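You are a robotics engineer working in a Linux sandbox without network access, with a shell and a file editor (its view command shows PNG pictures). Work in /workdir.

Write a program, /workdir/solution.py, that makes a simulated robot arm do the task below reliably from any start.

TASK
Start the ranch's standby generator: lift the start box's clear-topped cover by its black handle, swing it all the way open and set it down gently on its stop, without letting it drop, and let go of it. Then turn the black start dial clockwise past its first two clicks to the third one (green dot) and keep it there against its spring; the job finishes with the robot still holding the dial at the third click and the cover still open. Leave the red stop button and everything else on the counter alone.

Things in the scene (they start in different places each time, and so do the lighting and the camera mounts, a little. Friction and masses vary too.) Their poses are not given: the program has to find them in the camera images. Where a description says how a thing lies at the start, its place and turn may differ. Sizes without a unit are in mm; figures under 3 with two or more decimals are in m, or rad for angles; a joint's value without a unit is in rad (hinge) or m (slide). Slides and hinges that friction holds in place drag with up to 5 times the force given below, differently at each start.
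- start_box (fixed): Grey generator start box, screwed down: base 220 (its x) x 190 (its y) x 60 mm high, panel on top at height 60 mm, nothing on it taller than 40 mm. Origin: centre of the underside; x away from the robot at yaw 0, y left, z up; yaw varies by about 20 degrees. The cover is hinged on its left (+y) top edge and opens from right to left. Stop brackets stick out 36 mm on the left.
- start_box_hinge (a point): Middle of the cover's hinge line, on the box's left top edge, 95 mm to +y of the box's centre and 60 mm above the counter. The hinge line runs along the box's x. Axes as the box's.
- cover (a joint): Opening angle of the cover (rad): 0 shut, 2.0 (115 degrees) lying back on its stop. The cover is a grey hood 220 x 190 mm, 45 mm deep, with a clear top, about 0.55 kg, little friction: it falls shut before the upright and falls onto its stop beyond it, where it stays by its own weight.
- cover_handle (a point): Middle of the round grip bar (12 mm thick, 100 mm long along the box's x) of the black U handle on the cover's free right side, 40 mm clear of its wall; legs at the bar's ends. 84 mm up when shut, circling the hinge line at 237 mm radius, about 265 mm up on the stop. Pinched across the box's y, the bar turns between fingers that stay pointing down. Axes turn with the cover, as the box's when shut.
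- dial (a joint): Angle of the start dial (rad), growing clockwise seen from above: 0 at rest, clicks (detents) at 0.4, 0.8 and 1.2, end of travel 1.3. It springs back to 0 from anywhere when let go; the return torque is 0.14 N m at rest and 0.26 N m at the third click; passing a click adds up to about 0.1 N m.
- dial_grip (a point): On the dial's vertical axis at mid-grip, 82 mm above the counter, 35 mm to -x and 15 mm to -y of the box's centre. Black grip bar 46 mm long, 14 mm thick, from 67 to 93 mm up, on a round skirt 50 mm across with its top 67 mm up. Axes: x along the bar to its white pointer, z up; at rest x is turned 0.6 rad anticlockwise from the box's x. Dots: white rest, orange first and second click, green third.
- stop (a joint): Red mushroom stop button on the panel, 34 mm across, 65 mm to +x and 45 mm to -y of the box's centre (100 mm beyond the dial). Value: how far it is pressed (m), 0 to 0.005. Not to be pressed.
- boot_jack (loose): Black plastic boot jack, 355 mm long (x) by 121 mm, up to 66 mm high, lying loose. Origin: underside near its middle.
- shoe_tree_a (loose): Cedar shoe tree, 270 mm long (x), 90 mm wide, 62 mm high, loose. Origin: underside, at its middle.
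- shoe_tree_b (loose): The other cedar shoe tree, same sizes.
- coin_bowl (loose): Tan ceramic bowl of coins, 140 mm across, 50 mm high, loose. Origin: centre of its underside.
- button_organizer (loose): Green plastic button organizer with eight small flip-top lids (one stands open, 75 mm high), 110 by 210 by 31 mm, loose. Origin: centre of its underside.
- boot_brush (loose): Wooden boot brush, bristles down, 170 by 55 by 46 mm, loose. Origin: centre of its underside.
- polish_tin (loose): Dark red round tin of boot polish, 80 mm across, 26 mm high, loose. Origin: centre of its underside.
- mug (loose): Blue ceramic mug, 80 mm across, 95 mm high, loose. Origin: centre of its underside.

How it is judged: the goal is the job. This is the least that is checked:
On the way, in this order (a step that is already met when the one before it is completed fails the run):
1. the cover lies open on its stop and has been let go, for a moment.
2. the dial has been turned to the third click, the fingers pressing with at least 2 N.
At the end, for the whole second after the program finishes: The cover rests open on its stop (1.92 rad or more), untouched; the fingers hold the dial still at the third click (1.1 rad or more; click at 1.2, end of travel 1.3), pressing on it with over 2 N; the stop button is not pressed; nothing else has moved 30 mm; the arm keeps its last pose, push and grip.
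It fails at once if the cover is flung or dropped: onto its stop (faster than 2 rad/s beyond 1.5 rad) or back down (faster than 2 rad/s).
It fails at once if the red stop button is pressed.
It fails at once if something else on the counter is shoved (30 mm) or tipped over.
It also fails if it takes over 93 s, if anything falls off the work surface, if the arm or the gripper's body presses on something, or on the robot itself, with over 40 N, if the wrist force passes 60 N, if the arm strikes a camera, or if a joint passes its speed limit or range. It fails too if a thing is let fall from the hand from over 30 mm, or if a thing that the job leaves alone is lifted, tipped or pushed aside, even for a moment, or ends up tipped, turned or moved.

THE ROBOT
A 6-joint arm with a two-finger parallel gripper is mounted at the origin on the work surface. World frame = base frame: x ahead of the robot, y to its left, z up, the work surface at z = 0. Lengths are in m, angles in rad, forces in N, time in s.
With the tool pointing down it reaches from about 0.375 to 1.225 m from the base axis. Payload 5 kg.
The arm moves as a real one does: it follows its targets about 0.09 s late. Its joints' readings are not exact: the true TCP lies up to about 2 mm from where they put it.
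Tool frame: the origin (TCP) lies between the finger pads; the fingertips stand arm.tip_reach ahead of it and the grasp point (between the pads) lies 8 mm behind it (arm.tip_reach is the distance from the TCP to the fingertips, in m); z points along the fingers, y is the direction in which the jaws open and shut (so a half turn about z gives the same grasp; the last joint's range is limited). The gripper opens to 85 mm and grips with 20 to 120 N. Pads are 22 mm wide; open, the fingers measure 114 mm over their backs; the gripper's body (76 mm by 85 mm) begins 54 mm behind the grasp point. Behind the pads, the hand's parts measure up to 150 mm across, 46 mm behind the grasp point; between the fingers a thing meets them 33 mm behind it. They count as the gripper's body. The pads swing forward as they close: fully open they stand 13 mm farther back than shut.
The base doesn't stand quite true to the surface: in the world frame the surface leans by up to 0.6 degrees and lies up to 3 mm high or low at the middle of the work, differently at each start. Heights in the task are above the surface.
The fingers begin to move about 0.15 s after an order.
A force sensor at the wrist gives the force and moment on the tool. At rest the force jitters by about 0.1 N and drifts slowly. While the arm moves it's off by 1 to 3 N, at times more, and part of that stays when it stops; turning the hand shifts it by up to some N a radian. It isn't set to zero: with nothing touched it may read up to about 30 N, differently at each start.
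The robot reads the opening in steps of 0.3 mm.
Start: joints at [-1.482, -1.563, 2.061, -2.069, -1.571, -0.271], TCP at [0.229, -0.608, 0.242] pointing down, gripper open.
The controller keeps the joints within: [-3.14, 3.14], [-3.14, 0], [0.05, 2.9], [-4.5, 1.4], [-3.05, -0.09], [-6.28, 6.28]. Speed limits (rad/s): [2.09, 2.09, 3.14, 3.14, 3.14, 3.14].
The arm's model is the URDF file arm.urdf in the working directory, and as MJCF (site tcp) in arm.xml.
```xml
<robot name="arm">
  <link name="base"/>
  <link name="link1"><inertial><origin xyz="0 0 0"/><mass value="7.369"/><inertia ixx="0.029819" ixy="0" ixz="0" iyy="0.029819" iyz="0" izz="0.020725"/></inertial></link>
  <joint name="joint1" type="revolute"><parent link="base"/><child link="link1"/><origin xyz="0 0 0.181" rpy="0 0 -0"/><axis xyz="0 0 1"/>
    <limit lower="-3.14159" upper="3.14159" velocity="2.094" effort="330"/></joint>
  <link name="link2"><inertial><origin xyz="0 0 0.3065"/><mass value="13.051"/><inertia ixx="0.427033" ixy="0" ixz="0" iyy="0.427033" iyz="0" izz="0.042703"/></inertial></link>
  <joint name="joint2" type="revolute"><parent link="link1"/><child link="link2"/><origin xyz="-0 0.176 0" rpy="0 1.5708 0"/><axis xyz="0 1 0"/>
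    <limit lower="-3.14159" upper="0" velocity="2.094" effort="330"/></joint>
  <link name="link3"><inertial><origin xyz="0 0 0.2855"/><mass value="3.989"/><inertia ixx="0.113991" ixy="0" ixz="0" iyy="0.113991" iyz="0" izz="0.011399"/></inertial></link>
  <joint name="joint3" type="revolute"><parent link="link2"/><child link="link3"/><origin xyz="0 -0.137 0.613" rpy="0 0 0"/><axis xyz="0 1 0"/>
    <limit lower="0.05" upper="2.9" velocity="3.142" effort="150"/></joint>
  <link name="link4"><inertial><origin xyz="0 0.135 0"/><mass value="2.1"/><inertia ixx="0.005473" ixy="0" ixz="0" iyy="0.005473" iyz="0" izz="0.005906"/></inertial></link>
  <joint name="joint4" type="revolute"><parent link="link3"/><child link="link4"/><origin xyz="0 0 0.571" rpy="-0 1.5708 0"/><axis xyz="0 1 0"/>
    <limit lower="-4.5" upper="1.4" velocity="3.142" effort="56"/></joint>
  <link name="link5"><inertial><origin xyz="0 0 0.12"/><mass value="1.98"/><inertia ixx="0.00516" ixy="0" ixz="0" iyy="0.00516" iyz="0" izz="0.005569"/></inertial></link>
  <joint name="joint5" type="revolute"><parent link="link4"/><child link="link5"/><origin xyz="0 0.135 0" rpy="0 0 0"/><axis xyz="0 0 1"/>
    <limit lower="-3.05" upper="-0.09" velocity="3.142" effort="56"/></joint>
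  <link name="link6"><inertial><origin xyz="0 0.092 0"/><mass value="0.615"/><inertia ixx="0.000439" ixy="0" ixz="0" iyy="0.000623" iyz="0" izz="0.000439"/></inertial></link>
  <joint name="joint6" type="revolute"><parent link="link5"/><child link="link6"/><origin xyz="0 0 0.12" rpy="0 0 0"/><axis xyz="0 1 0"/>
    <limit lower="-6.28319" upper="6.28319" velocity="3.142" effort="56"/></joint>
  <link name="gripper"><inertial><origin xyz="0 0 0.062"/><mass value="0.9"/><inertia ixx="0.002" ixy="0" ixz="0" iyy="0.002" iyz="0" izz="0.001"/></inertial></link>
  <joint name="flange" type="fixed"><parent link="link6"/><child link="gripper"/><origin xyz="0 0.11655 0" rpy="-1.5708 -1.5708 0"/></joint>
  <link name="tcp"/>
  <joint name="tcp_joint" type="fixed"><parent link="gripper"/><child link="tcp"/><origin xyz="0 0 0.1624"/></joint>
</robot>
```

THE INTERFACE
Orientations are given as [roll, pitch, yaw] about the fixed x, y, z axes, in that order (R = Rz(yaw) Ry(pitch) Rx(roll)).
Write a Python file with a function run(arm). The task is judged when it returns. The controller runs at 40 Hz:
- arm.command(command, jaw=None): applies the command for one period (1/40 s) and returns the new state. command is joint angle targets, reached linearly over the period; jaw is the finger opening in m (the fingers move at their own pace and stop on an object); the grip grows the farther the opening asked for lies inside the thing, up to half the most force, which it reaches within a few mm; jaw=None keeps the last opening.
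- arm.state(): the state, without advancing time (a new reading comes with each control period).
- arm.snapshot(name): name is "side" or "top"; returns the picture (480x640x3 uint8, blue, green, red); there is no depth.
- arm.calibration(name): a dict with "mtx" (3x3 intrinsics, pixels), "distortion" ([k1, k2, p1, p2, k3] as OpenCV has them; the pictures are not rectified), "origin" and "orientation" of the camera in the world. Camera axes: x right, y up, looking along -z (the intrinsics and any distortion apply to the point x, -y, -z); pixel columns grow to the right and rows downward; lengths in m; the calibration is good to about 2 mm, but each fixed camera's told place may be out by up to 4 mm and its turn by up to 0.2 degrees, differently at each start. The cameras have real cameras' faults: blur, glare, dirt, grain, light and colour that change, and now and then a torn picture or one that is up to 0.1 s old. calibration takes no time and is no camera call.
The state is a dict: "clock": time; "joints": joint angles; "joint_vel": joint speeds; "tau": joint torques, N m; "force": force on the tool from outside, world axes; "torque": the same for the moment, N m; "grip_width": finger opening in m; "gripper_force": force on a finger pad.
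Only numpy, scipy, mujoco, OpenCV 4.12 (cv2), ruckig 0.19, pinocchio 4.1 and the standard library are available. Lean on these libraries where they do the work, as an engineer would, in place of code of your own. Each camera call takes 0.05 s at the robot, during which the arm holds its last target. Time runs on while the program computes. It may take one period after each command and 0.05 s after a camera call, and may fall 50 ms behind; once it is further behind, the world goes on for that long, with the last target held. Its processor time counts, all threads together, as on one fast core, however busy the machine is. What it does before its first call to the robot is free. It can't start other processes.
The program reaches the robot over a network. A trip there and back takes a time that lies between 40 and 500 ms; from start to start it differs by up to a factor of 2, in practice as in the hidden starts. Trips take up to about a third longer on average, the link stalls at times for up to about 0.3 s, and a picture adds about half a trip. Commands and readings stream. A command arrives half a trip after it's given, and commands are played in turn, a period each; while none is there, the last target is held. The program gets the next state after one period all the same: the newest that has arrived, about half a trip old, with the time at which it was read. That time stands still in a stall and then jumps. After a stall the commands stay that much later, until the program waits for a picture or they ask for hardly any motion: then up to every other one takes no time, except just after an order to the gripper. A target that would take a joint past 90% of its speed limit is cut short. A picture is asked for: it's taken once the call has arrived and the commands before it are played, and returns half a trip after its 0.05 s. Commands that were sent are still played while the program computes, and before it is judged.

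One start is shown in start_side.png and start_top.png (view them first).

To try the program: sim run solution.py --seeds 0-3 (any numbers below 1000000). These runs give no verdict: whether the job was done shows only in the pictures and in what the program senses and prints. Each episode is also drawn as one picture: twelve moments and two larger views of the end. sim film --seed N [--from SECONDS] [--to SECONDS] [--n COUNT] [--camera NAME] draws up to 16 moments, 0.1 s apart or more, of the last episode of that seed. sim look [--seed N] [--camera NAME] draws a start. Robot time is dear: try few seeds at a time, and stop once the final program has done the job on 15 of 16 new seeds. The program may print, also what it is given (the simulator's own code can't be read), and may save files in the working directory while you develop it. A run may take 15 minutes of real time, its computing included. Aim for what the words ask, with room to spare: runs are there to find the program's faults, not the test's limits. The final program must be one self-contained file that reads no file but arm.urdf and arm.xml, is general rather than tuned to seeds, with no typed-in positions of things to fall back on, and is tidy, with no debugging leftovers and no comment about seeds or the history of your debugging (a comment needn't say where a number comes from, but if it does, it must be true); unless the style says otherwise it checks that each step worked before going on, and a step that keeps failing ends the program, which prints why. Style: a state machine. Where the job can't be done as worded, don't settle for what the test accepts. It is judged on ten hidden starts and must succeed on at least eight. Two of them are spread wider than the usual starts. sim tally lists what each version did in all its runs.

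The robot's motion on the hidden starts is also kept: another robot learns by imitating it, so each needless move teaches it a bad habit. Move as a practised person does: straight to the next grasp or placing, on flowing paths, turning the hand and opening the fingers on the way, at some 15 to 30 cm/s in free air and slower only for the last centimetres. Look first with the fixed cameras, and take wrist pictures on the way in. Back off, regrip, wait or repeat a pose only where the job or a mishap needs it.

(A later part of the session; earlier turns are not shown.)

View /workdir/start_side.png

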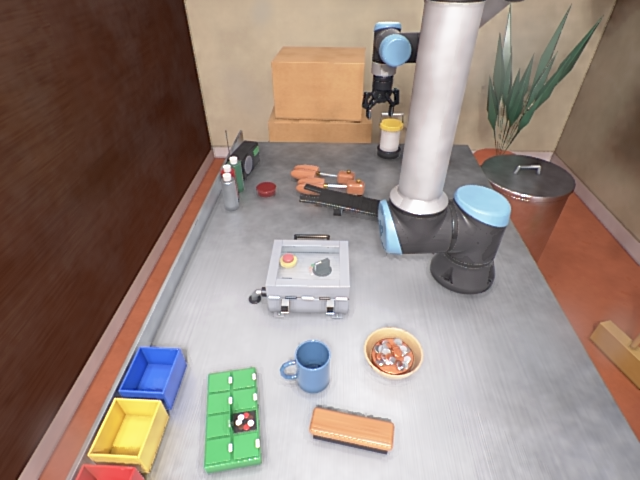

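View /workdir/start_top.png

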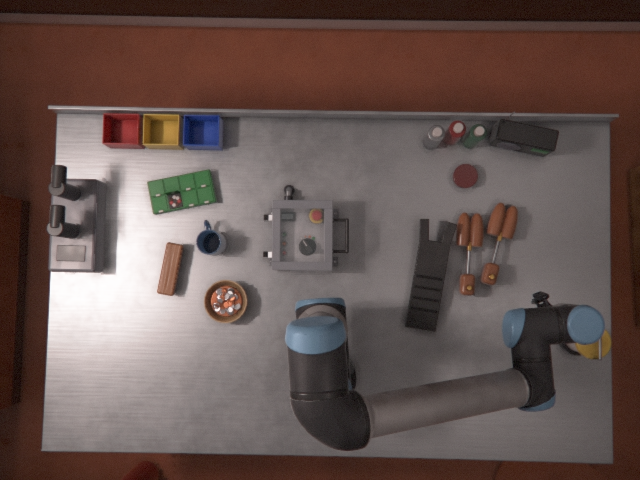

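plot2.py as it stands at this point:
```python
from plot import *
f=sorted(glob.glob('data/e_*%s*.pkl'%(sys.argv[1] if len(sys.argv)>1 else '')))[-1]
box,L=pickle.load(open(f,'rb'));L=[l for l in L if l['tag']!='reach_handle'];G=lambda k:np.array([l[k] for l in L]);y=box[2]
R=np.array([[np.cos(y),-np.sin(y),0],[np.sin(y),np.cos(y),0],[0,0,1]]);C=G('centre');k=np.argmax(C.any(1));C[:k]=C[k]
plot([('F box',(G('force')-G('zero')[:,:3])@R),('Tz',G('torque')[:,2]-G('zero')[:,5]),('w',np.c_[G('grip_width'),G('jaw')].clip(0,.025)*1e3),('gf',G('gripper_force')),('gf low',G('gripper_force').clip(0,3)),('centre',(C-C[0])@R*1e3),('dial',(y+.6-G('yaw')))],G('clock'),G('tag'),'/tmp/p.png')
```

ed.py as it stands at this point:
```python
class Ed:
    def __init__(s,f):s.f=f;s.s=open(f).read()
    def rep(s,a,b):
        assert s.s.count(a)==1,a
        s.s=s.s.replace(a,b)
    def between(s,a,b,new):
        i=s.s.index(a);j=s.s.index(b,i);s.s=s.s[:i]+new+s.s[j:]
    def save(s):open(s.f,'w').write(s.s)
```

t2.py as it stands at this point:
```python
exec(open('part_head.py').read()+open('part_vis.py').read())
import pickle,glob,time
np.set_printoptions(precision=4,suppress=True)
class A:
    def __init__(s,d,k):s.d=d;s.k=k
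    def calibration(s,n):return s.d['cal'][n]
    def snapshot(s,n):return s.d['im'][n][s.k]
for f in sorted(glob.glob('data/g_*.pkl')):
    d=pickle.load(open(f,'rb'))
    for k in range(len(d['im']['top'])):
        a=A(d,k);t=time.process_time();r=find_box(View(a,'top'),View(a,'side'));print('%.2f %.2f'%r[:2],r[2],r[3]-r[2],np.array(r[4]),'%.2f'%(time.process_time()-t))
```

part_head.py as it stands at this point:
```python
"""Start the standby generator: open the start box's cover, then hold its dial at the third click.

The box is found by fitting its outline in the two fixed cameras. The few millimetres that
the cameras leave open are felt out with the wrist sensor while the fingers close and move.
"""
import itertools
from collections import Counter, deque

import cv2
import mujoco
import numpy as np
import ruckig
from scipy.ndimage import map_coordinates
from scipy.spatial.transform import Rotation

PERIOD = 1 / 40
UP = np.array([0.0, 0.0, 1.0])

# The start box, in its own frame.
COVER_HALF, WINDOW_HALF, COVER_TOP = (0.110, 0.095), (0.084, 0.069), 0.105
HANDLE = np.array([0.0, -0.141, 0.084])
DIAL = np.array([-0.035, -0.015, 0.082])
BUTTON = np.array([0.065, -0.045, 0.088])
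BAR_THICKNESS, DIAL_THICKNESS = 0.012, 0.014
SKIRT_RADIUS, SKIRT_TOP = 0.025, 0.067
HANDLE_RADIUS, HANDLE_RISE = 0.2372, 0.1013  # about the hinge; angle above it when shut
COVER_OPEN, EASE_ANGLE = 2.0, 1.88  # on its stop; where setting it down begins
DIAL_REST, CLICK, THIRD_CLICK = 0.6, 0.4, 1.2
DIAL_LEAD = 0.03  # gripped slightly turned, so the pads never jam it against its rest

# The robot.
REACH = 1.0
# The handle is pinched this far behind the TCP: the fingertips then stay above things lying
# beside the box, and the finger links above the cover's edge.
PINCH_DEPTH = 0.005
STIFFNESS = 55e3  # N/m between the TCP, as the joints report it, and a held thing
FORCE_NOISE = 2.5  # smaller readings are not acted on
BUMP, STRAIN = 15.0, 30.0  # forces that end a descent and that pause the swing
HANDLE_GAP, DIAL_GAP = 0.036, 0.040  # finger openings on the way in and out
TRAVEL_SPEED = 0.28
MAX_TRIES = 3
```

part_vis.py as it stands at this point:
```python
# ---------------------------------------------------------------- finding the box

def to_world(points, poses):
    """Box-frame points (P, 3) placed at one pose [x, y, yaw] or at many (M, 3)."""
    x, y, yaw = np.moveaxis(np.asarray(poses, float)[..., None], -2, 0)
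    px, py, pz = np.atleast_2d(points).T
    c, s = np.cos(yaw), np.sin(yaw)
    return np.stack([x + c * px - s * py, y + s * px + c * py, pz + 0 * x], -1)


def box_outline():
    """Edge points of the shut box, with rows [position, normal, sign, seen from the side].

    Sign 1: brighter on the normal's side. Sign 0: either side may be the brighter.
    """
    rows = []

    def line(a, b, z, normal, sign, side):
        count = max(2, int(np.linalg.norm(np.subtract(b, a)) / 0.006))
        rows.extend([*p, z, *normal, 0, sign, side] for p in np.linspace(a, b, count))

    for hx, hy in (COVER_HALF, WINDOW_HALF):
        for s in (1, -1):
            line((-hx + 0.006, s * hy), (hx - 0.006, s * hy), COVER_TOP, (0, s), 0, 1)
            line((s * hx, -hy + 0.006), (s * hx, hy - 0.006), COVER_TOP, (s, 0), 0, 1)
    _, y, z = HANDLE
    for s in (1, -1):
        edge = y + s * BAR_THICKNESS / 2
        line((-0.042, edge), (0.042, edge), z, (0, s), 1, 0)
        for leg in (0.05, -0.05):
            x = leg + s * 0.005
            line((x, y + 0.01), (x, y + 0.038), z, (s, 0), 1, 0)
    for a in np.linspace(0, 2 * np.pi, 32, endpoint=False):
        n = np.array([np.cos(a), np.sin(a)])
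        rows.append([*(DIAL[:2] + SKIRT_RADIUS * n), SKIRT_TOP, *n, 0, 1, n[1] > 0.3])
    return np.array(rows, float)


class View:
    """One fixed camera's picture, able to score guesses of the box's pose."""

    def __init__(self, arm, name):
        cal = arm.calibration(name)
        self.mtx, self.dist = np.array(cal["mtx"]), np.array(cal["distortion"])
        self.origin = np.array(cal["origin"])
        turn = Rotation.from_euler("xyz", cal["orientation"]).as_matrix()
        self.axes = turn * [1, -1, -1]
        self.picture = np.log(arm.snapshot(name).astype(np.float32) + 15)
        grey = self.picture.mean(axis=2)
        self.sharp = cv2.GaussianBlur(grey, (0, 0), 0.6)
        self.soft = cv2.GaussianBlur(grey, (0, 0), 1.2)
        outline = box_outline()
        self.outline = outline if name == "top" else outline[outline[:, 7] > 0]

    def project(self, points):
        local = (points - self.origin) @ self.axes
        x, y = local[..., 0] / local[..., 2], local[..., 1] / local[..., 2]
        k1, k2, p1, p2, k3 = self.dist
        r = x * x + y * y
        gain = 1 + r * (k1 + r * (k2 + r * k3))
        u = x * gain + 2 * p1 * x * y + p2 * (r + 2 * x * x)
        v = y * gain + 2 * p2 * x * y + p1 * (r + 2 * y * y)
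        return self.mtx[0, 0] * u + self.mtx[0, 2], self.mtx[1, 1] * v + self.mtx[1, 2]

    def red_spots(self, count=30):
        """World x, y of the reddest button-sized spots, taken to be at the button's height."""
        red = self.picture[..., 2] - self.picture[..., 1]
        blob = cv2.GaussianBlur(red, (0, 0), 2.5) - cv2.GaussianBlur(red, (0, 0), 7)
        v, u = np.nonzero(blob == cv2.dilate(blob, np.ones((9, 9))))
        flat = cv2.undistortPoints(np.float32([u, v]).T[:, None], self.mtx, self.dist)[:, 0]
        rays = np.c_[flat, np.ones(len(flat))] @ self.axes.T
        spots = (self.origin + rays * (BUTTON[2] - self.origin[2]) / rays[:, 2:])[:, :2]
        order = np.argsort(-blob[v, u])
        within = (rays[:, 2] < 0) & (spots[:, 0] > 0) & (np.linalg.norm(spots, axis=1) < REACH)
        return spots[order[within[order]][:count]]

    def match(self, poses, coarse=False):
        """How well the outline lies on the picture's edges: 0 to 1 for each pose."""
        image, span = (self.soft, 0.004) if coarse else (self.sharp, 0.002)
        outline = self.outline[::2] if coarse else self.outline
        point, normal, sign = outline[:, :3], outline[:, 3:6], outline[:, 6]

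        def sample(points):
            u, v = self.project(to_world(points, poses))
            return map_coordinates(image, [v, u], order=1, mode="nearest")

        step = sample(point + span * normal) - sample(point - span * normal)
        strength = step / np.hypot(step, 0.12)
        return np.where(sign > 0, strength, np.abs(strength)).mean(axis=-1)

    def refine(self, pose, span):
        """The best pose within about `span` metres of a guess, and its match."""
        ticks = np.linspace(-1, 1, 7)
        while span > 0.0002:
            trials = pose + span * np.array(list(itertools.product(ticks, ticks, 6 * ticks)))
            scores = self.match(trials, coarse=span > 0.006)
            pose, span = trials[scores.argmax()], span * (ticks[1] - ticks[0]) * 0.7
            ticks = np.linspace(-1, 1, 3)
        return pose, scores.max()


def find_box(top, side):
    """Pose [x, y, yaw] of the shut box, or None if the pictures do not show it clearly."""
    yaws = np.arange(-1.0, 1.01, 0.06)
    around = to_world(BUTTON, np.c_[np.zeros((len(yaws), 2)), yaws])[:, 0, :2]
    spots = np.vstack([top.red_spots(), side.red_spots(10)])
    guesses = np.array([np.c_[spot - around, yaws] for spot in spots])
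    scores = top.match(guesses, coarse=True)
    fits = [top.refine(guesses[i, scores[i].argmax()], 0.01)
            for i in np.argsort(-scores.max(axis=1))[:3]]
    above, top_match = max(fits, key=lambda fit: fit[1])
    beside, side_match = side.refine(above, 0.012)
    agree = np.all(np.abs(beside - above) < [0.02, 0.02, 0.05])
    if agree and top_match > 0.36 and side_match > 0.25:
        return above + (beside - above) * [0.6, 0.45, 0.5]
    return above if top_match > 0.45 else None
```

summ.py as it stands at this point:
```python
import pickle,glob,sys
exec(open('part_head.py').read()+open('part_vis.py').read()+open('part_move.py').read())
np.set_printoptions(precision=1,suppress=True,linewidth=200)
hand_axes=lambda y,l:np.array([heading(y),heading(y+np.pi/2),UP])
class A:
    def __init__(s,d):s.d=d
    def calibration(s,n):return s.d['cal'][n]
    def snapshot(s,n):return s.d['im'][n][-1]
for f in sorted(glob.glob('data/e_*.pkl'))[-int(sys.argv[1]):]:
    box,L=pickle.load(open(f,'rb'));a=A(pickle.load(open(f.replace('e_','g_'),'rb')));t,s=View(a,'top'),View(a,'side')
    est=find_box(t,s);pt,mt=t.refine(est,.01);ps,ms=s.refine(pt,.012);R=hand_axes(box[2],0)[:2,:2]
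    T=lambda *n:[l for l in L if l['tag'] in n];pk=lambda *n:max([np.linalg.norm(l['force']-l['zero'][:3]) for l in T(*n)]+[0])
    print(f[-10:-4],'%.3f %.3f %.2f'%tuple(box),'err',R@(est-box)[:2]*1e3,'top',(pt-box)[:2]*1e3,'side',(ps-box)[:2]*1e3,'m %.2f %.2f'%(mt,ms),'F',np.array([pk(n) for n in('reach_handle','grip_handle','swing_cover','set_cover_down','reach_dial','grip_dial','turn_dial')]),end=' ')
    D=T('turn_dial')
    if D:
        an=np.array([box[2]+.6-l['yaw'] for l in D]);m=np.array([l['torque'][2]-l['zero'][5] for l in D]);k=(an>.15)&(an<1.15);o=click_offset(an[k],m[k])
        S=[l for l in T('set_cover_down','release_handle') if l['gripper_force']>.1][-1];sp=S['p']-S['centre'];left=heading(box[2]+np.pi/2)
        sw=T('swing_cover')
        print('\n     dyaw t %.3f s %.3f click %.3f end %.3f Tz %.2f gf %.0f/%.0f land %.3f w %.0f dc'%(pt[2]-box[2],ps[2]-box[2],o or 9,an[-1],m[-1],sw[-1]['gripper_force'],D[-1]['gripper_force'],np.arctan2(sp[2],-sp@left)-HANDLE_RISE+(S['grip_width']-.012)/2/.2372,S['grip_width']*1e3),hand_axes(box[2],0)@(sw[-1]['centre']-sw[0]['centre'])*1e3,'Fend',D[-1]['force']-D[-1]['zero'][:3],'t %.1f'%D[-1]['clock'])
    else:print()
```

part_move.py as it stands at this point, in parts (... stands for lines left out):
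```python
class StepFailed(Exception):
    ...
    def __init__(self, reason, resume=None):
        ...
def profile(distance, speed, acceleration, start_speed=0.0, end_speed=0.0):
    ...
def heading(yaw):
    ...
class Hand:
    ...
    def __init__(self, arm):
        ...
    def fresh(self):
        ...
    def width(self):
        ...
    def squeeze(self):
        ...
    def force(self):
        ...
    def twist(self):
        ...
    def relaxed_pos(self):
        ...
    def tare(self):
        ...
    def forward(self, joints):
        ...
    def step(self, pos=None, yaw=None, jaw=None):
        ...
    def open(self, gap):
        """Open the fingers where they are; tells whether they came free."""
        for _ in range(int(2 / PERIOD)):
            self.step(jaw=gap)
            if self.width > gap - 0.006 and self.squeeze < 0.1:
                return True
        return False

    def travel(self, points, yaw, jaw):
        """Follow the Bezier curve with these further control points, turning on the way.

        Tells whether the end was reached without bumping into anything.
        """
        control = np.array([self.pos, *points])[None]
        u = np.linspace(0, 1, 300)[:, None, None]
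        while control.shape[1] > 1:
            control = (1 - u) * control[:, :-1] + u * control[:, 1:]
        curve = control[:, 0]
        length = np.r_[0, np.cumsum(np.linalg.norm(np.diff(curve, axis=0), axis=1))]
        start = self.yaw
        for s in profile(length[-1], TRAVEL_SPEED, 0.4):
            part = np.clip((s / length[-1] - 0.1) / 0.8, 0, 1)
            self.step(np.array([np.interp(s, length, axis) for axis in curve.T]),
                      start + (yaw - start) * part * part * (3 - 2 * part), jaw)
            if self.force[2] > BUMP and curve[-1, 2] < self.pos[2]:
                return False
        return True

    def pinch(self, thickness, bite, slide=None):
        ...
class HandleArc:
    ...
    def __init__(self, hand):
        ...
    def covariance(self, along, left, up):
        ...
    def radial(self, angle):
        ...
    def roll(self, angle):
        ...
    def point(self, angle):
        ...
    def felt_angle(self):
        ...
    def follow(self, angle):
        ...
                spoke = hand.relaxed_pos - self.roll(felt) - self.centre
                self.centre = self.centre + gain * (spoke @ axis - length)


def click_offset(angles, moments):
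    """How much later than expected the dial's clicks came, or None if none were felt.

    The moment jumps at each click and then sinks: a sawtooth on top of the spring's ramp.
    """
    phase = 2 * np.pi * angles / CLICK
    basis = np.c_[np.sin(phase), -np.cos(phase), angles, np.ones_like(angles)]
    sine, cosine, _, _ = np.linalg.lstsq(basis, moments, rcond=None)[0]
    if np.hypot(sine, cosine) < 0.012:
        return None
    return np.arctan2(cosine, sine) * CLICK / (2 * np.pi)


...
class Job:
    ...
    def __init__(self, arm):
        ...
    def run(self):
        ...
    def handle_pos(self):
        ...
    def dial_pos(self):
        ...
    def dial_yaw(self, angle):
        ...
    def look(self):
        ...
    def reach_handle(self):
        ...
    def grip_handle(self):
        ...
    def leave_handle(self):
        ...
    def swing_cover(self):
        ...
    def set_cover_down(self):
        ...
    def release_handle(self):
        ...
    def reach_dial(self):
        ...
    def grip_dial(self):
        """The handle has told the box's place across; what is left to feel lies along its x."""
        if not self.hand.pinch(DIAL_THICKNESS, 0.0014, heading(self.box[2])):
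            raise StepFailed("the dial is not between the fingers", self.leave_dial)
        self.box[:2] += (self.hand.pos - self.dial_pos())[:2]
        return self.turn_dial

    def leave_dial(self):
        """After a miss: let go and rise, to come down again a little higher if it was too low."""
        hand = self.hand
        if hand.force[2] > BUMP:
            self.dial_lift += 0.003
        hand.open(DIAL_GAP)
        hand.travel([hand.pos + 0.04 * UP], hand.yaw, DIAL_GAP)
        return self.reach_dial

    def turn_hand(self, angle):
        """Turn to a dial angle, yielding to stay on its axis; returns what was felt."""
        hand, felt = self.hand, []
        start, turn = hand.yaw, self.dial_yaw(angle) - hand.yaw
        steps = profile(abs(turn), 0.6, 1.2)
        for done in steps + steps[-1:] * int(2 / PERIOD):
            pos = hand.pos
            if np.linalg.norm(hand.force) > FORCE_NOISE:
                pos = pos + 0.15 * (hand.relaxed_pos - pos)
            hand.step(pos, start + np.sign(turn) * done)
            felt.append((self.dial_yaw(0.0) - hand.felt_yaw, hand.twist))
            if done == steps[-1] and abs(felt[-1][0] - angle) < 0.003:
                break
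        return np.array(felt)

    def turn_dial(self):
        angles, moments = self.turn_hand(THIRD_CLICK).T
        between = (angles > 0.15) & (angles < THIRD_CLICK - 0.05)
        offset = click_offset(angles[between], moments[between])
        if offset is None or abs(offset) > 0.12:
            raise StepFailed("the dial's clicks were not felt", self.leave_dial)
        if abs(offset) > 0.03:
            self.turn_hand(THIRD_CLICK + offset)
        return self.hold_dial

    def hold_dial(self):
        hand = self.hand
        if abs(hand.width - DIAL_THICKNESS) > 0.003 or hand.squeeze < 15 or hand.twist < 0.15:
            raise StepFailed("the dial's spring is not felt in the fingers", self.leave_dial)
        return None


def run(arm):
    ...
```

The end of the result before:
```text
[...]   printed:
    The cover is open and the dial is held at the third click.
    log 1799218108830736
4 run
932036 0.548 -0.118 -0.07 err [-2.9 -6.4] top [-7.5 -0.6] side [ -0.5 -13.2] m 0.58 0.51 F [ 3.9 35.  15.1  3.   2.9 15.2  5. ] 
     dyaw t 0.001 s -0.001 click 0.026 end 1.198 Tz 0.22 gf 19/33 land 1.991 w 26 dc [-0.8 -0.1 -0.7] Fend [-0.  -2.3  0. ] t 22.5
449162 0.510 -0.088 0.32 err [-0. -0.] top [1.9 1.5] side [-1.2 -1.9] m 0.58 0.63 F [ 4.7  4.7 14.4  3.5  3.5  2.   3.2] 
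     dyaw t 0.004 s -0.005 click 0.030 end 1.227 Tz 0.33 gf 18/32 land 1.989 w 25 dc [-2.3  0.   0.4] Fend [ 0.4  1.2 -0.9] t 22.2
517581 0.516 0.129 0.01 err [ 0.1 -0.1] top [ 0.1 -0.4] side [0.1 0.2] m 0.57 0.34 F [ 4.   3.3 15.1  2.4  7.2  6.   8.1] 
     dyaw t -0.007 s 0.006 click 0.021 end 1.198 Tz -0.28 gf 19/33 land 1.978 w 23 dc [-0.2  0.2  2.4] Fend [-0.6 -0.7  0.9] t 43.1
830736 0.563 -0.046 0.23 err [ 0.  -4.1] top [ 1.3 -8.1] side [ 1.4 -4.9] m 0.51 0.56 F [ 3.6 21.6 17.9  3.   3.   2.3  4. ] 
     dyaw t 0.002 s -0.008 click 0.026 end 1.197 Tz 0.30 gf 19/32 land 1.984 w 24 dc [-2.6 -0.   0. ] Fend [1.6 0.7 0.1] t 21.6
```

```bash
cd /workdir; python3 plot2.py 517581; python3 -c "
import pickle,glob,numpy as np
for n in('932036','449162'):
  box,L=pickle.load(open(glob.glob('data/e_*%s.pkl'%n)[0],'rb'))
  print(' '.join('%.0f:%.1f'%(l['grip_width']*1e3,l['gripper_force']) for l in [l for l in L if l['tag']=='grip_handle'][::3]))
"
```

View /tmp/p.png

```text
36:0.0 36:0.0 36:0.0 36:0.0 36:0.0 36:0.0 36:0.0 36:0.0 32:0.0 28:0.0 27:0.0 27:0.0 26:0.0 25:0.0 25:1.3 24:3.8 23:5.2 23:7.1 22:9.0 22:11.0 21:13.0 20:11.9 19:1.8 19:0.0 18:0.0 17:0.0 17:0.0 16:0.0 15:0.0 15:0.0 14:0.0 13:0.0 12:0.0 12:0.1 12:8.2 11:20.9
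36:0.0 36:0.0 36:0.0 36:0.0 36:0.0 36:0.0 31:0.0 28:0.0 27:0.0 27:0.0 26:0.0 25:0.0 25:0.0 24:0.0 23:0.0 22:0.0 22:0.0 21:0.0 21:0.0 20:0.0 19:0.0 18:0.0 18:0.0 17:0.0 17:0.0 16:0.0 15:0.0 14:0.0 14:0.0 13:0.0 12:0.0 12:4.7 11:16.2
```

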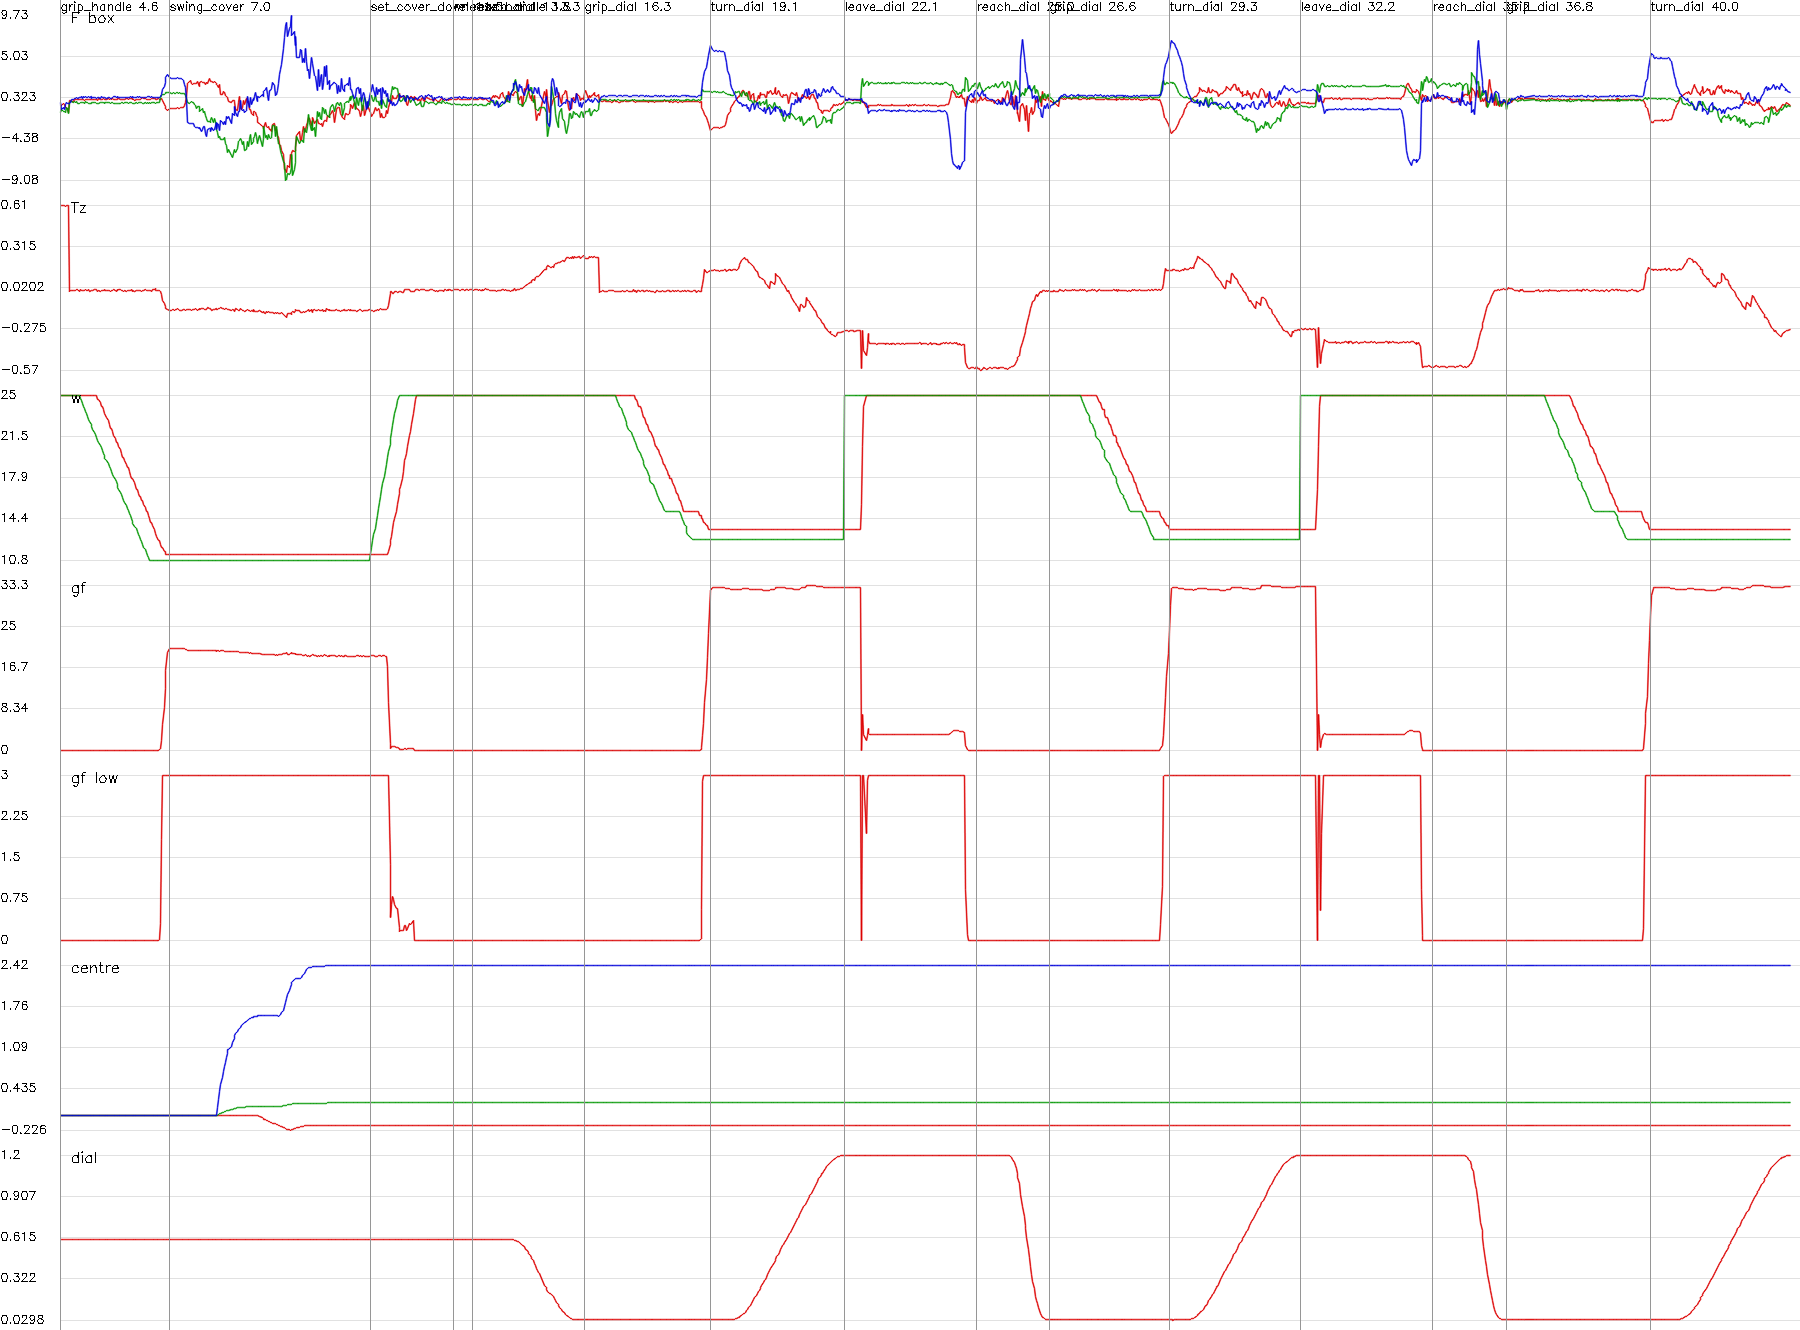

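```bash
cd /workdir; python3 - <<'E'
from ed import Ed
e=Ed('part_head.py')
e.rep("jam it against its rest\n","jam it against its rest\nDIAL_LAG = 0.02  # the pads give a little, so the dial trails the hand\n")
e.save()
e=Ed('part_vis.py');e.rep("        return above + (beside - above) * [0.6, 0.45, 0.5]","        # The side camera is the nearer, but looks along y.\n        return above + (beside - above) * [0.6, 0.4, 0.5]");e.save()
e=Ed('part_move.py')
e.rep("BUMP and curve[-1, 2] < self.pos[2]","BUMP and s > length[-1] / 2")
e.rep("gap - 0.006","gap - 0.012")
e.rep("a sawtooth on top of the spring's ramp.","a sawtooth on top of the smooth trend of\n    the spring and of the sensor's zero, which shifts as the hand turns.")
e.rep("angles, np.ones_like(angles)]","np.vander(angles, 3)]")
e.rep("sine, cosine, _, _ = np.linalg.lstsq(basis, moments, rcond=None)[0]","sine, cosine = np.linalg.lstsq(basis, moments, rcond=None)[0][:2]")
e.rep("How much later than expected the dial's clicks came,","By how much the hand was past each click's angle when it came,")
e.between("    def leave_dial","    def turn_hand",'''    def leave_dial(self):
        """After a miss: let go at rest, to come down again, a little higher if it was too low."""
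        hand = self.hand
        if hand.force[2] > BUMP:
            self.dial_lift += 0.003
        if hand.yaw < self.dial_yaw(2 * DIAL_LEAD):
            self.turn_hand(DIAL_LEAD)
        hand.open(DIAL_GAP)
        return self.reach_dial

''')
e.rep("self.turn_hand(THIRD_CLICK).T","self.turn_hand(THIRD_CLICK + DIAL_LAG).T")
e.rep("abs(offset) > 0.03","abs(offset - DIAL_LAG) > 0.03")
e.rep(" or hand.twist < 0.15","")
e.rep("the dial's spring is not felt in the fingers","the grip on the dial was lost")
e.save()
E
cat part_head.py part_vis.py part_move.py > solution.py; cat solution.py; awk 'length>100' solution.py
python3 - <<'E'
exec(open('/workdir/solution.py').read())
import pickle,glob
for f in sorted(glob.glob('/workdir/data/e_*.pkl'))[-8:]:
    box,L=pickle.load(open(f,'rb'));D=[l for l in L if l['tag']=='turn_dial']
    an=np.array([box[2]+.6-l['yaw'] for l in D]);m=np.array([l['torque'][2]-l['zero'][5] for l in D]);k=(an>.15)&(an<1.15);p=2*np.pi*an[k]/.4
    c=np.linalg.lstsq(np.c_[np.sin(p),np.cos(p),np.vander(an[k],3)],m[k])[0];print(click_offset(an[k],m[k]),np.hypot(*c[:2]))
E
```

```text
"""Start the standby generator: open the start box's cover, then hold its dial at the third click.

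The box is found by fitting its outline in the two fixed cameras. The few millimetres that
the cameras leave open are felt out with the wrist sensor while the fingers close and move.
"""
import itertools
from collections import Counter, deque

import cv2
import mujoco
import numpy as np
import ruckig
from scipy.ndimage import map_coordinates
from scipy.spatial.transform import Rotation

PERIOD = 1 / 40
UP = np.array([0.0, 0.0, 1.0])

# The start box, in its own frame.
COVER_HALF, WINDOW_HALF, COVER_TOP = (0.110, 0.095), (0.084, 0.069), 0.105
HANDLE = np.array([0.0, -0.141, 0.084])
DIAL = np.array([-0.035, -0.015, 0.082])
BUTTON = np.array([0.065, -0.045, 0.088])
BAR_THICKNESS, DIAL_THICKNESS = 0.012, 0.014
SKIRT_RADIUS, SKIRT_TOP = 0.025, 0.067
HANDLE_RADIUS, HANDLE_RISE = 0.2372, 0.1013  # about the hinge; angle above it when shut
COVER_OPEN, EASE_ANGLE = 2.0, 1.88  # on its stop; where setting it down begins
DIAL_REST, CLICK, THIRD_CLICK = 0.6, 0.4, 1.2
DIAL_LEAD = 0.03  # gripped slightly turned, so the pads never jam it against its rest
DIAL_LAG = 0.02  # the pads give a little, so the dial trails the hand

# The robot.
REACH = 1.0
# The handle is pinched this far behind the TCP: the fingertips then stay above things lying
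# beside the box, and the finger links above the cover's edge.
PINCH_DEPTH = 0.005
STIFFNESS = 55e3  # N/m between the TCP, as the joints report it, and a held thing
FORCE_NOISE = 2.5  # smaller readings are not acted on
BUMP, STRAIN = 15.0, 30.0  # forces that end a descent and that pause the swing
HANDLE_GAP, DIAL_GAP = 0.036, 0.040  # finger openings on the way in and out
TRAVEL_SPEED = 0.28
MAX_TRIES = 3


# ---------------------------------------------------------------- finding the box

def to_world(points, poses):
    """Box-frame points (P, 3) placed at one pose [x, y, yaw] or at many (M, 3)."""
    x, y, yaw = np.moveaxis(np.asarray(poses, float)[..., None], -2, 0)
    px, py, pz = np.atleast_2d(points).T
    c, s = np.cos(yaw), np.sin(yaw)
    return np.stack([x + c * px - s * py, y + s * px + c * py, pz + 0 * x], -1)


def box_outline():
    """Edge points of the shut box, with rows [position, normal, sign, seen from the side].

    Sign 1: brighter on the normal's side. Sign 0: either side may be the brighter.
    """
    rows = []

    def line(a, b, z, normal, sign, side):
        count = max(2, int(np.linalg.norm(np.subtract(b, a)) / 0.006))
        rows.extend([*p, z, *normal, 0, sign, side] for p in np.linspace(a, b, count))

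    for hx, hy in (COVER_HALF, WINDOW_HALF):
        for s in (1, -1):
            line((-hx + 0.006, s * hy), (hx - 0.006, s * hy), COVER_TOP, (0, s), 0, 1)
            line((s * hx, -hy + 0.006), (s * hx, hy - 0.006), COVER_TOP, (s, 0), 0, 1)
    _, y, z = HANDLE
    for s in (1, -1):
        edge = y + s * BAR_THICKNESS / 2
        line((-0.042, edge), (0.042, edge), z, (0, s), 1, 0)
        for leg in (0.05, -0.05):
            x = leg + s * 0.005
            line((x, y + 0.01), (x, y + 0.038), z, (s, 0), 1, 0)
    for a in np.linspace(0, 2 * np.pi, 32, endpoint=False):
        n = np.array([np.cos(a), np.sin(a)])
        rows.append([*(DIAL[:2] + SKIRT_RADIUS * n), SKIRT_TOP, *n, 0, 1, n[1] > 0.3])
    return np.array(rows, float)


class View:
    """One fixed camera's picture, able to score guesses of the box's pose."""

    def __init__(self, arm, name):
        cal = arm.calibration(name)
        self.mtx, self.dist = np.array(cal["mtx"]), np.array(cal["distortion"])
        self.origin = np.array(cal["origin"])
        turn = Rotation.from_euler("xyz", cal["orientation"]).as_matrix()
        self.axes = turn * [1, -1, -1]
        self.picture = np.log(arm.snapshot(name).astype(np.float32) + 15)
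        grey = self.picture.mean(axis=2)
        self.sharp = cv2.GaussianBlur(grey, (0, 0), 0.6)
        self.soft = cv2.GaussianBlur(grey, (0, 0), 1.2)
        outline = box_outline()
        self.outline = outline if name == "top" else outline[outline[:, 7] > 0]

    def project(self, points):
        local = (points - self.origin) @ self.axes
        x, y = local[..., 0] / local[..., 2], local[..., 1] / local[..., 2]
        k1, k2, p1, p2, k3 = self.dist
        r = x * x + y * y
        gain = 1 + r * (k1 + r * (k2 + r * k3))
        u = x * gain + 2 * p1 * x * y + p2 * (r + 2 * x * x)
        v = y * gain + 2 * p2 * x * y + p1 * (r + 2 * y * y)
        return self.mtx[0, 0] * u + self.mtx[0, 2], self.mtx[1, 1] * v + self.mtx[1, 2]

    def red_spots(self, count=30):
        """World x, y of the reddest button-sized spots, taken to be at the button's height."""
        red = self.picture[..., 2] - self.picture[..., 1]
        blob = cv2.GaussianBlur(red, (0, 0), 2.5) - cv2.GaussianBlur(red, (0, 0), 7)
        v, u = np.nonzero(blob == cv2.dilate(blob, np.ones((9, 9))))
        flat = cv2.undistortPoints(np.float32([u, v]).T[:, None], self.mtx, self.dist)[:, 0]
        rays = np.c_[flat, np.ones(len(flat))] @ self.axes.T
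        spots = (self.origin + rays * (BUTTON[2] - self.origin[2]) / rays[:, 2:])[:, :2]
        order = np.argsort(-blob[v, u])
        within = (rays[:, 2] < 0) & (spots[:, 0] > 0) & (np.linalg.norm(spots, axis=1) < REACH)
        return spots[order[within[order]][:count]]

    def match(self, poses, coarse=False):
        """How well the outline lies on the picture's edges: 0 to 1 for each pose."""
        image, span = (self.soft, 0.004) if coarse else (self.sharp, 0.002)
        outline = self.outline[::2] if coarse else self.outline
        point, normal, sign = outline[:, :3], outline[:, 3:6], outline[:, 6]

        def sample(points):
            u, v = self.project(to_world(points, poses))
            return map_coordinates(image, [v, u], order=1, mode="nearest")

        step = sample(point + span * normal) - sample(point - span * normal)
        strength = step / np.hypot(step, 0.12)
        return np.where(sign > 0, strength, np.abs(strength)).mean(axis=-1)

    def refine(self, pose, span):
        """The best pose within about `span` metres of a guess, and its match."""
        ticks = np.linspace(-1, 1, 7)
        while span > 0.0002:
            trials = pose + span * np.array(list(itertools.product(ticks, ticks, 6 * ticks)))
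            scores = self.match(trials, coarse=span > 0.006)
            pose, span = trials[scores.argmax()], span * (ticks[1] - ticks[0]) * 0.7
            ticks = np.linspace(-1, 1, 3)
        return pose, scores.max()


def find_box(top, side):
    """Pose [x, y, yaw] of the shut box, or None if the pictures do not show it clearly."""
    yaws = np.arange(-1.0, 1.01, 0.06)
    around = to_world(BUTTON, np.c_[np.zeros((len(yaws), 2)), yaws])[:, 0, :2]
    spots = np.vstack([top.red_spots(), side.red_spots(10)])
    guesses = np.array([np.c_[spot - around, yaws] for spot in spots])
    scores = top.match(guesses, coarse=True)
    fits = [top.refine(guesses[i, scores[i].argmax()], 0.01)
            for i in np.argsort(-scores.max(axis=1))[:3]]
    above, top_match = max(fits, key=lambda fit: fit[1])
    beside, side_match = side.refine(above, 0.012)
    agree = np.all(np.abs(beside - above) < [0.02, 0.02, 0.05])
    if agree and top_match > 0.36 and side_match > 0.25:
        # The side camera is the nearer, but looks along y.
        return above + (beside - above) * [0.6, 0.4, 0.5]
    return above if top_match > 0.45 else None


# ---------------------------------------------------------------- moving the hand

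class StepFailed(Exception):
    """A step did not work; `resume` is the state to try again from, if there is one."""

    def __init__(self, reason, resume=None):
        super().__init__(reason)
        self.resume = resume


def profile(distance, speed, acceleration, start_speed=0.0, end_speed=0.0):
    """Distance covered after each period of a jerk-limited move."""
    goal, trajectory = ruckig.InputParameter(1), ruckig.Trajectory(1)
    goal.current_position, goal.target_position = [0.0], [distance]
    goal.current_velocity, goal.target_velocity = [start_speed], [end_speed]
    goal.max_velocity, goal.max_acceleration = [speed], [acceleration]
    goal.max_jerk = [4 * acceleration]
    ruckig.Ruckig(1).calculate(goal, trajectory)
    times = np.linspace(0, trajectory.duration, int(trajectory.duration / PERIOD) + 2)
    return [trajectory.at_time(t)[0][0] for t in times[1:]]


def heading(yaw):
    return np.array([np.cos(yaw), np.sin(yaw), 0.0])


class Hand:
    """The gripper, always pointing down: its targets (pos, yaw, jaw) and its senses."""

    def __init__(self, arm):
        self.arm = arm
        self.model = mujoco.MjModel.from_xml_path("arm.xml")
        self.data = mujoco.MjData(self.model)
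        self.state = arm.state()
        self.joints = np.array(self.state["joints"])
        self.pos, turn = self.forward(self.joints)
        self.yaw, self.jaw = np.arctan2(turn[1, 0], turn[0, 0]), self.width
        self.felt_pos, self.felt_yaw = self.pos, self.yaw
        self.stale = 0  # periods since the last new reading
        self.readings = deque([np.r_[self.state["force"], self.state["torque"]]], maxlen=4)
        self.tare()

    @property
    def fresh(self):
        return self.stale == 0

    @property
    def width(self):
        return self.state["grip_width"]

    @property
    def squeeze(self):
        return self.state["gripper_force"]

    @property
    def force(self):
        return self.readings[-1][:3] - self.zero[:3]

    @property
    def twist(self):
        """Moment on the hand about the vertical."""
        return self.readings[-1][5] - self.zero[5]

    @property
    def relaxed_pos(self):
        """Where the TCP would feel no force. Made of one reading, so link delay cancels."""
        return self.felt_pos + self.force / STIFFNESS

    def tare(self):
        self.zero = np.mean(self.readings, axis=0)

    def forward(self, joints):
        self.data.qpos[:] = joints
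        mujoco.mj_kinematics(self.model, self.data)
        return self.data.site_xpos[0].copy(), self.data.site_xmat[0].reshape(3, 3).copy()

    def step(self, pos=None, yaw=None, jaw=None):
        """Send one period's target; whatever is not given stays as it was."""
        self.pos = self.pos if pos is None else pos
        self.yaw = self.yaw if yaw is None else yaw
        self.jaw = self.jaw if jaw is None else jaw
        goal = np.array([heading(self.yaw), heading(self.yaw - np.pi / 2), -UP]).T
        jacobian = np.zeros((6, 6))
        for _ in range(2):
            at, turn = self.forward(self.joints)
            mujoco.mj_comPos(self.model, self.data)
            mujoco.mj_jacSite(self.model, self.data, jacobian[:3], jacobian[3:], 0)
            error = np.r_[self.pos - at, Rotation.from_matrix(goal @ turn.T).as_rotvec()]
            self.joints = self.joints + np.linalg.solve(jacobian, error)
        clock = self.state["clock"]
        self.state = self.arm.command(self.joints, self.jaw)
        self.stale = 0 if self.state["clock"] > clock else self.stale + 1
        if self.fresh:
            self.readings.append(np.r_[self.state["force"], self.state["torque"]])
            self.felt_pos, turn = self.forward(self.state["joints"])
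            self.felt_yaw = np.arctan2(turn[1, 0], turn[0, 0])

    def open(self, gap):
        """Open the fingers where they are; tells whether they came free."""
        for _ in range(int(2 / PERIOD)):
            self.step(jaw=gap)
            if self.width > gap - 0.012 and self.squeeze < 0.1:
                return True
        return False

    def travel(self, points, yaw, jaw):
        """Follow the Bezier curve with these further control points, turning on the way.

        Tells whether the end was reached without bumping into anything.
        """
        control = np.array([self.pos, *points])[None]
        u = np.linspace(0, 1, 300)[:, None, None]
        while control.shape[1] > 1:
            control = (1 - u) * control[:, :-1] + u * control[:, 1:]
        curve = control[:, 0]
        length = np.r_[0, np.cumsum(np.linalg.norm(np.diff(curve, axis=0), axis=1))]
        start = self.yaw
        for s in profile(length[-1], TRAVEL_SPEED, 0.4):
            part = np.clip((s / length[-1] - 0.1) / 0.8, 0, 1)
            self.step(np.array([np.interp(s, length, axis) for axis in curve.T]),
                      start + (yaw - start) * part * part * (3 - 2 * part), jaw)
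            if self.force[2] > BUMP and s > length[-1] / 2:
                return False
        return True

    def pinch(self, thickness, bite, slide=None):
        """Close on a fixed bar, shifting until it is midway between the pads.

        `bite` is how far inside the bar the fingers are sent. If the shift is to go along
        `slide` instead of straight across, it is finished before the fingers clamp.
        Tells whether the bar is held.
        """
        across = heading(self.yaw + np.pi / 2)
        self.jaw = min(self.jaw, thickness + 0.017)
        middle, steady, arrived = self.pos @ across, 0, False
        for _ in range(int(7 / PERIOD)):
            lag = np.linalg.norm(self.felt_pos - self.pos)
            if not arrived:
                if self.force[2] > BUMP:
                    return False
                arrived = lag < 0.001
                if arrived and self.squeeze < 0.1:
                    self.tare()
            push = self.force @ across
            if arrived and self.squeeze > 0.5 and abs(push) > FORCE_NOISE:
                slack = max(self.width - thickness, 0) / 2
                middle = self.relaxed_pos @ across + np.sign(push) * slack
            if self.width < thickness + 0.002 and abs(push) < 2 * FORCE_NOISE and lag < 0.0005:
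                slide = None
            way, gap = (across, -bite) if slide is None else (slide / (slide @ across), 0.001)
            shift = np.clip(0.4 * (middle - self.pos @ across), -0.0008, 0.0008)
            closing = 0.009 * PERIOD if self.stale < 2 else 0.0
            self.step(self.pos + way * shift, jaw=max(self.jaw - closing, thickness + gap))
            held = abs(self.width - thickness) < 0.0025 and self.squeeze > 10 and abs(push) < 8
            steady = steady + self.fresh if held else 0
            if steady >= 3:
                return True
        return False


class HandleArc:
    """The TCP's circle about the hinge, its centre corrected by a Kalman filter on the force."""

    def __init__(self, hand):
        self.hand = hand
        self.along, self.left = heading(hand.yaw), heading(hand.yaw + np.pi / 2)
        self.centre = hand.pos - HANDLE_RADIUS * self.radial(0.0)
        self.spread = self.covariance(0.0003, 0.0005, 0.004)

    def covariance(self, along, left, up):
        axes = np.array([along * self.along, left * self.left, up * UP])
        return axes.T @ axes

    def radial(self, angle):
        return UP * np.sin(angle + HANDLE_RISE) - self.left * np.cos(angle + HANDLE_RISE)

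    def roll(self, angle):
        """Early in the swing the cover's weight makes the turning bar roll down the pads."""
        return UP * BAR_THICKNESS / 2 * np.clip(angle, 0, 0.8)

    def point(self, angle):
        return self.centre + HANDLE_RADIUS * self.radial(angle) + self.roll(angle)

    def felt_angle(self):
        spoke = self.hand.felt_pos - self.centre
        return np.arctan2(spoke[2], -spoke @ self.left) - HANDLE_RISE

    def follow(self, angle):
        """Move with the bar pinched, and correct the circle by what is felt."""
        hand = self.hand
        hand.step(self.point(angle))
        if not hand.fresh:
            return
        if hand.width < BAR_THICKNESS - 0.0025 or hand.squeeze < 1:
            raise StepFailed("the handle slipped out of the fingers")
        felt = self.felt_angle()
        self.spread += self.covariance(0.0001, 0.00003, 0.00015)
        for axis, length in ((self.radial(felt), HANDLE_RADIUS), (self.along, 0.0)):
            gain = self.spread @ axis / (axis @ self.spread @ axis + 0.0006 ** 2)
            self.spread -= np.outer(gain, axis @ self.spread)
            if abs(hand.force @ axis) > FORCE_NOISE:
                spoke = hand.relaxed_pos - self.roll(felt) - self.centre
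                self.centre = self.centre + gain * (spoke @ axis - length)


def click_offset(angles, moments):
    """By how much the hand was past each click's angle when it came, or None if none were felt.

    The moment jumps at each click and then sinks: a sawtooth on top of the smooth trend of
    the spring and of the sensor's zero, which shifts as the hand turns.
    """
    phase = 2 * np.pi * angles / CLICK
    basis = np.c_[np.sin(phase), -np.cos(phase), np.vander(angles, 3)]
    sine, cosine = np.linalg.lstsq(basis, moments, rcond=None)[0][:2]
    if np.hypot(sine, cosine) < 0.012:
        return None
    return np.arctan2(cosine, sine) * CLICK / (2 * np.pi)


# ---------------------------------------------------------------- the job

class Job:
    """The state machine. Each state is a method that returns the next one or raises StepFailed."""

    def __init__(self, arm):
        self.arm = arm
        self.hand = Hand(arm)
        self.home = self.hand.pos, self.hand.yaw
        self.box = None
        self.arc = None
        self.dial_lift = 0.004  # keeps the fingertips off the dial's skirt

    def run(self):
        state, failures = self.look, Counter()
        while state:
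            try:
                state = state()
            except StepFailed as failure:
                failures[state] += 1
                print(f"{state.__name__}: {failure}")
                if failure.resume is None or failures[state] >= MAX_TRIES:
                    print("Giving up: the job is not done.")
                    return
                state = failure.resume
        print("The cover is open and the dial is held at the third click.")

    def handle_pos(self):
        return to_world(HANDLE, self.box)[0] - PINCH_DEPTH * UP

    def dial_pos(self):
        return to_world(DIAL, self.box)[0] + self.dial_lift * UP

    def dial_yaw(self, angle):
        return self.box[2] + DIAL_REST - angle

    def look(self):
        self.box = find_box(View(self.arm, "top"), View(self.arm, "side"))
        if self.box is None:
            raise StepFailed("the start box was not found", self.look)
        return self.reach_handle

    def reach_handle(self):
        goal = self.handle_pos()
        path = [goal + 0.19 * UP, goal + 0.13 * UP, goal]
        if not self.hand.travel(path, self.box[2], HANDLE_GAP):
            raise StepFailed("bumped into something", self.leave_handle)
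        return self.grip_handle

    def grip_handle(self):
        if not self.hand.pinch(BAR_THICKNESS, 0.0012):
            raise StepFailed("the handle is not between the fingers", self.leave_handle)
        self.box[:2] += (self.hand.pos - self.handle_pos())[:2]
        return self.swing_cover

    def leave_handle(self):
        """After a miss: get out of the cameras' way to look again."""
        hand, (pos, yaw) = self.hand, self.home
        hand.open(HANDLE_GAP)
        hand.travel([hand.pos + 0.13 * UP, hand.pos + 0.19 * UP, pos], yaw, HANDLE_GAP)
        return self.look

    def swing_cover(self):
        self.arc = HandleArc(self.hand)
        for angle in profile(EASE_ANGLE, 0.55, 0.5, end_speed=0.15):
            for _ in range(int(3 / PERIOD)):
                self.arc.follow(angle)
                if np.linalg.norm(self.hand.force) < STRAIN:
                    break
            else:
                raise StepFailed("the cover does not give way")
        return self.set_cover_down

    def set_cover_down(self):
        """Ease the pinch, so the cover rides on the leading finger until its stop takes it.

        The bar leads the hand and so lies lower; the hand sinks to keep it on the pad.
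        """
        hand, arc = self.hand, self.arc
        loaded, landed = True, 0.0
        for angle in profile(COVER_OPEN - EASE_ANGLE, 0.15, 0.11, start_speed=0.15):
            lead = max(hand.width - BAR_THICKNESS, 0) / 2
            hand.step(arc.point(EASE_ANGLE + angle) - 0.7 * lead * UP,
                      jaw=min(hand.jaw + 0.022 * PERIOD, BAR_THICKNESS + 0.014))
            if loaded:
                landed = arc.felt_angle() + lead / HANDLE_RADIUS
            loaded = hand.squeeze > 0.1
        if not loaded and landed < COVER_OPEN - 0.07:
            raise StepFailed("the cover left the finger short of its stop")
        return self.release_handle

    def release_handle(self):
        if not self.hand.open(HANDLE_GAP):
            raise StepFailed("the handle still touches a finger", self.release_handle)
        return self.reach_dial

    def reach_dial(self):
        hand, goal = self.hand, self.dial_pos()
        clear = hand.pos + 0.08 * UP
        path = [clear, clear, np.r_[goal[:2], clear[2]], goal + 0.12 * UP, goal]
        if not hand.travel(path, self.dial_yaw(DIAL_LEAD), DIAL_GAP):
            raise StepFailed("bumped into something", self.leave_dial)
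        return self.grip_dial

    def grip_dial(self):
        """The handle has told the box's place across; what is left to feel lies along its x."""
        if not self.hand.pinch(DIAL_THICKNESS, 0.0014, heading(self.box[2])):
            raise StepFailed("the dial is not between the fingers", self.leave_dial)
        self.box[:2] += (self.hand.pos - self.dial_pos())[:2]
        return self.turn_dial

    def leave_dial(self):
        """After a miss: let go at rest, to come down again, a little higher if it was too low."""
        hand = self.hand
        if hand.force[2] > BUMP:
            self.dial_lift += 0.003
        if hand.yaw < self.dial_yaw(2 * DIAL_LEAD):
            self.turn_hand(DIAL_LEAD)
        hand.open(DIAL_GAP)
        return self.reach_dial

    def turn_hand(self, angle):
        """Turn to a dial angle, yielding to stay on its axis; returns what was felt."""
        hand, felt = self.hand, []
        start, turn = hand.yaw, self.dial_yaw(angle) - hand.yaw
        steps = profile(abs(turn), 0.6, 1.2)
        for done in steps + steps[-1:] * int(2 / PERIOD):
            pos = hand.pos
            if np.linalg.norm(hand.force) > FORCE_NOISE:
                pos = pos + 0.15 * (hand.relaxed_pos - pos)
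            hand.step(pos, start + np.sign(turn) * done)
            felt.append((self.dial_yaw(0.0) - hand.felt_yaw, hand.twist))
            if done == steps[-1] and abs(felt[-1][0] - angle) < 0.003:
                break
        return np.array(felt)

    def turn_dial(self):
        angles, moments = self.turn_hand(THIRD_CLICK + DIAL_LAG).T
        between = (angles > 0.15) & (angles < THIRD_CLICK - 0.05)
        offset = click_offset(angles[between], moments[between])
        if offset is None or abs(offset) > 0.12:
            raise StepFailed("the dial's clicks were not felt", self.leave_dial)
        if abs(offset - DIAL_LAG) > 0.03:
            self.turn_hand(THIRD_CLICK + offset)
        return self.hold_dial

    def hold_dial(self):
        hand = self.hand
        if abs(hand.width - DIAL_THICKNESS) > 0.003 or hand.squeeze < 15:
            raise StepFailed("the grip on the dial was lost", self.leave_dial)
        return None


def run(arm):
    Job(arm).run()
0.021928804337684273 0.05355967801295435
0.02438797230069589 0.04879362773493953
0.02668182984368186 0.04877461887156713
0.03312331809790116 0.04909405200670214
0.027131195223508167 0.04926212702807898
0.026950566292706132 0.05230718131976595
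0.02631199720847005 0.04965813237023824
0.02720525720785834 0.0500062002657455
```

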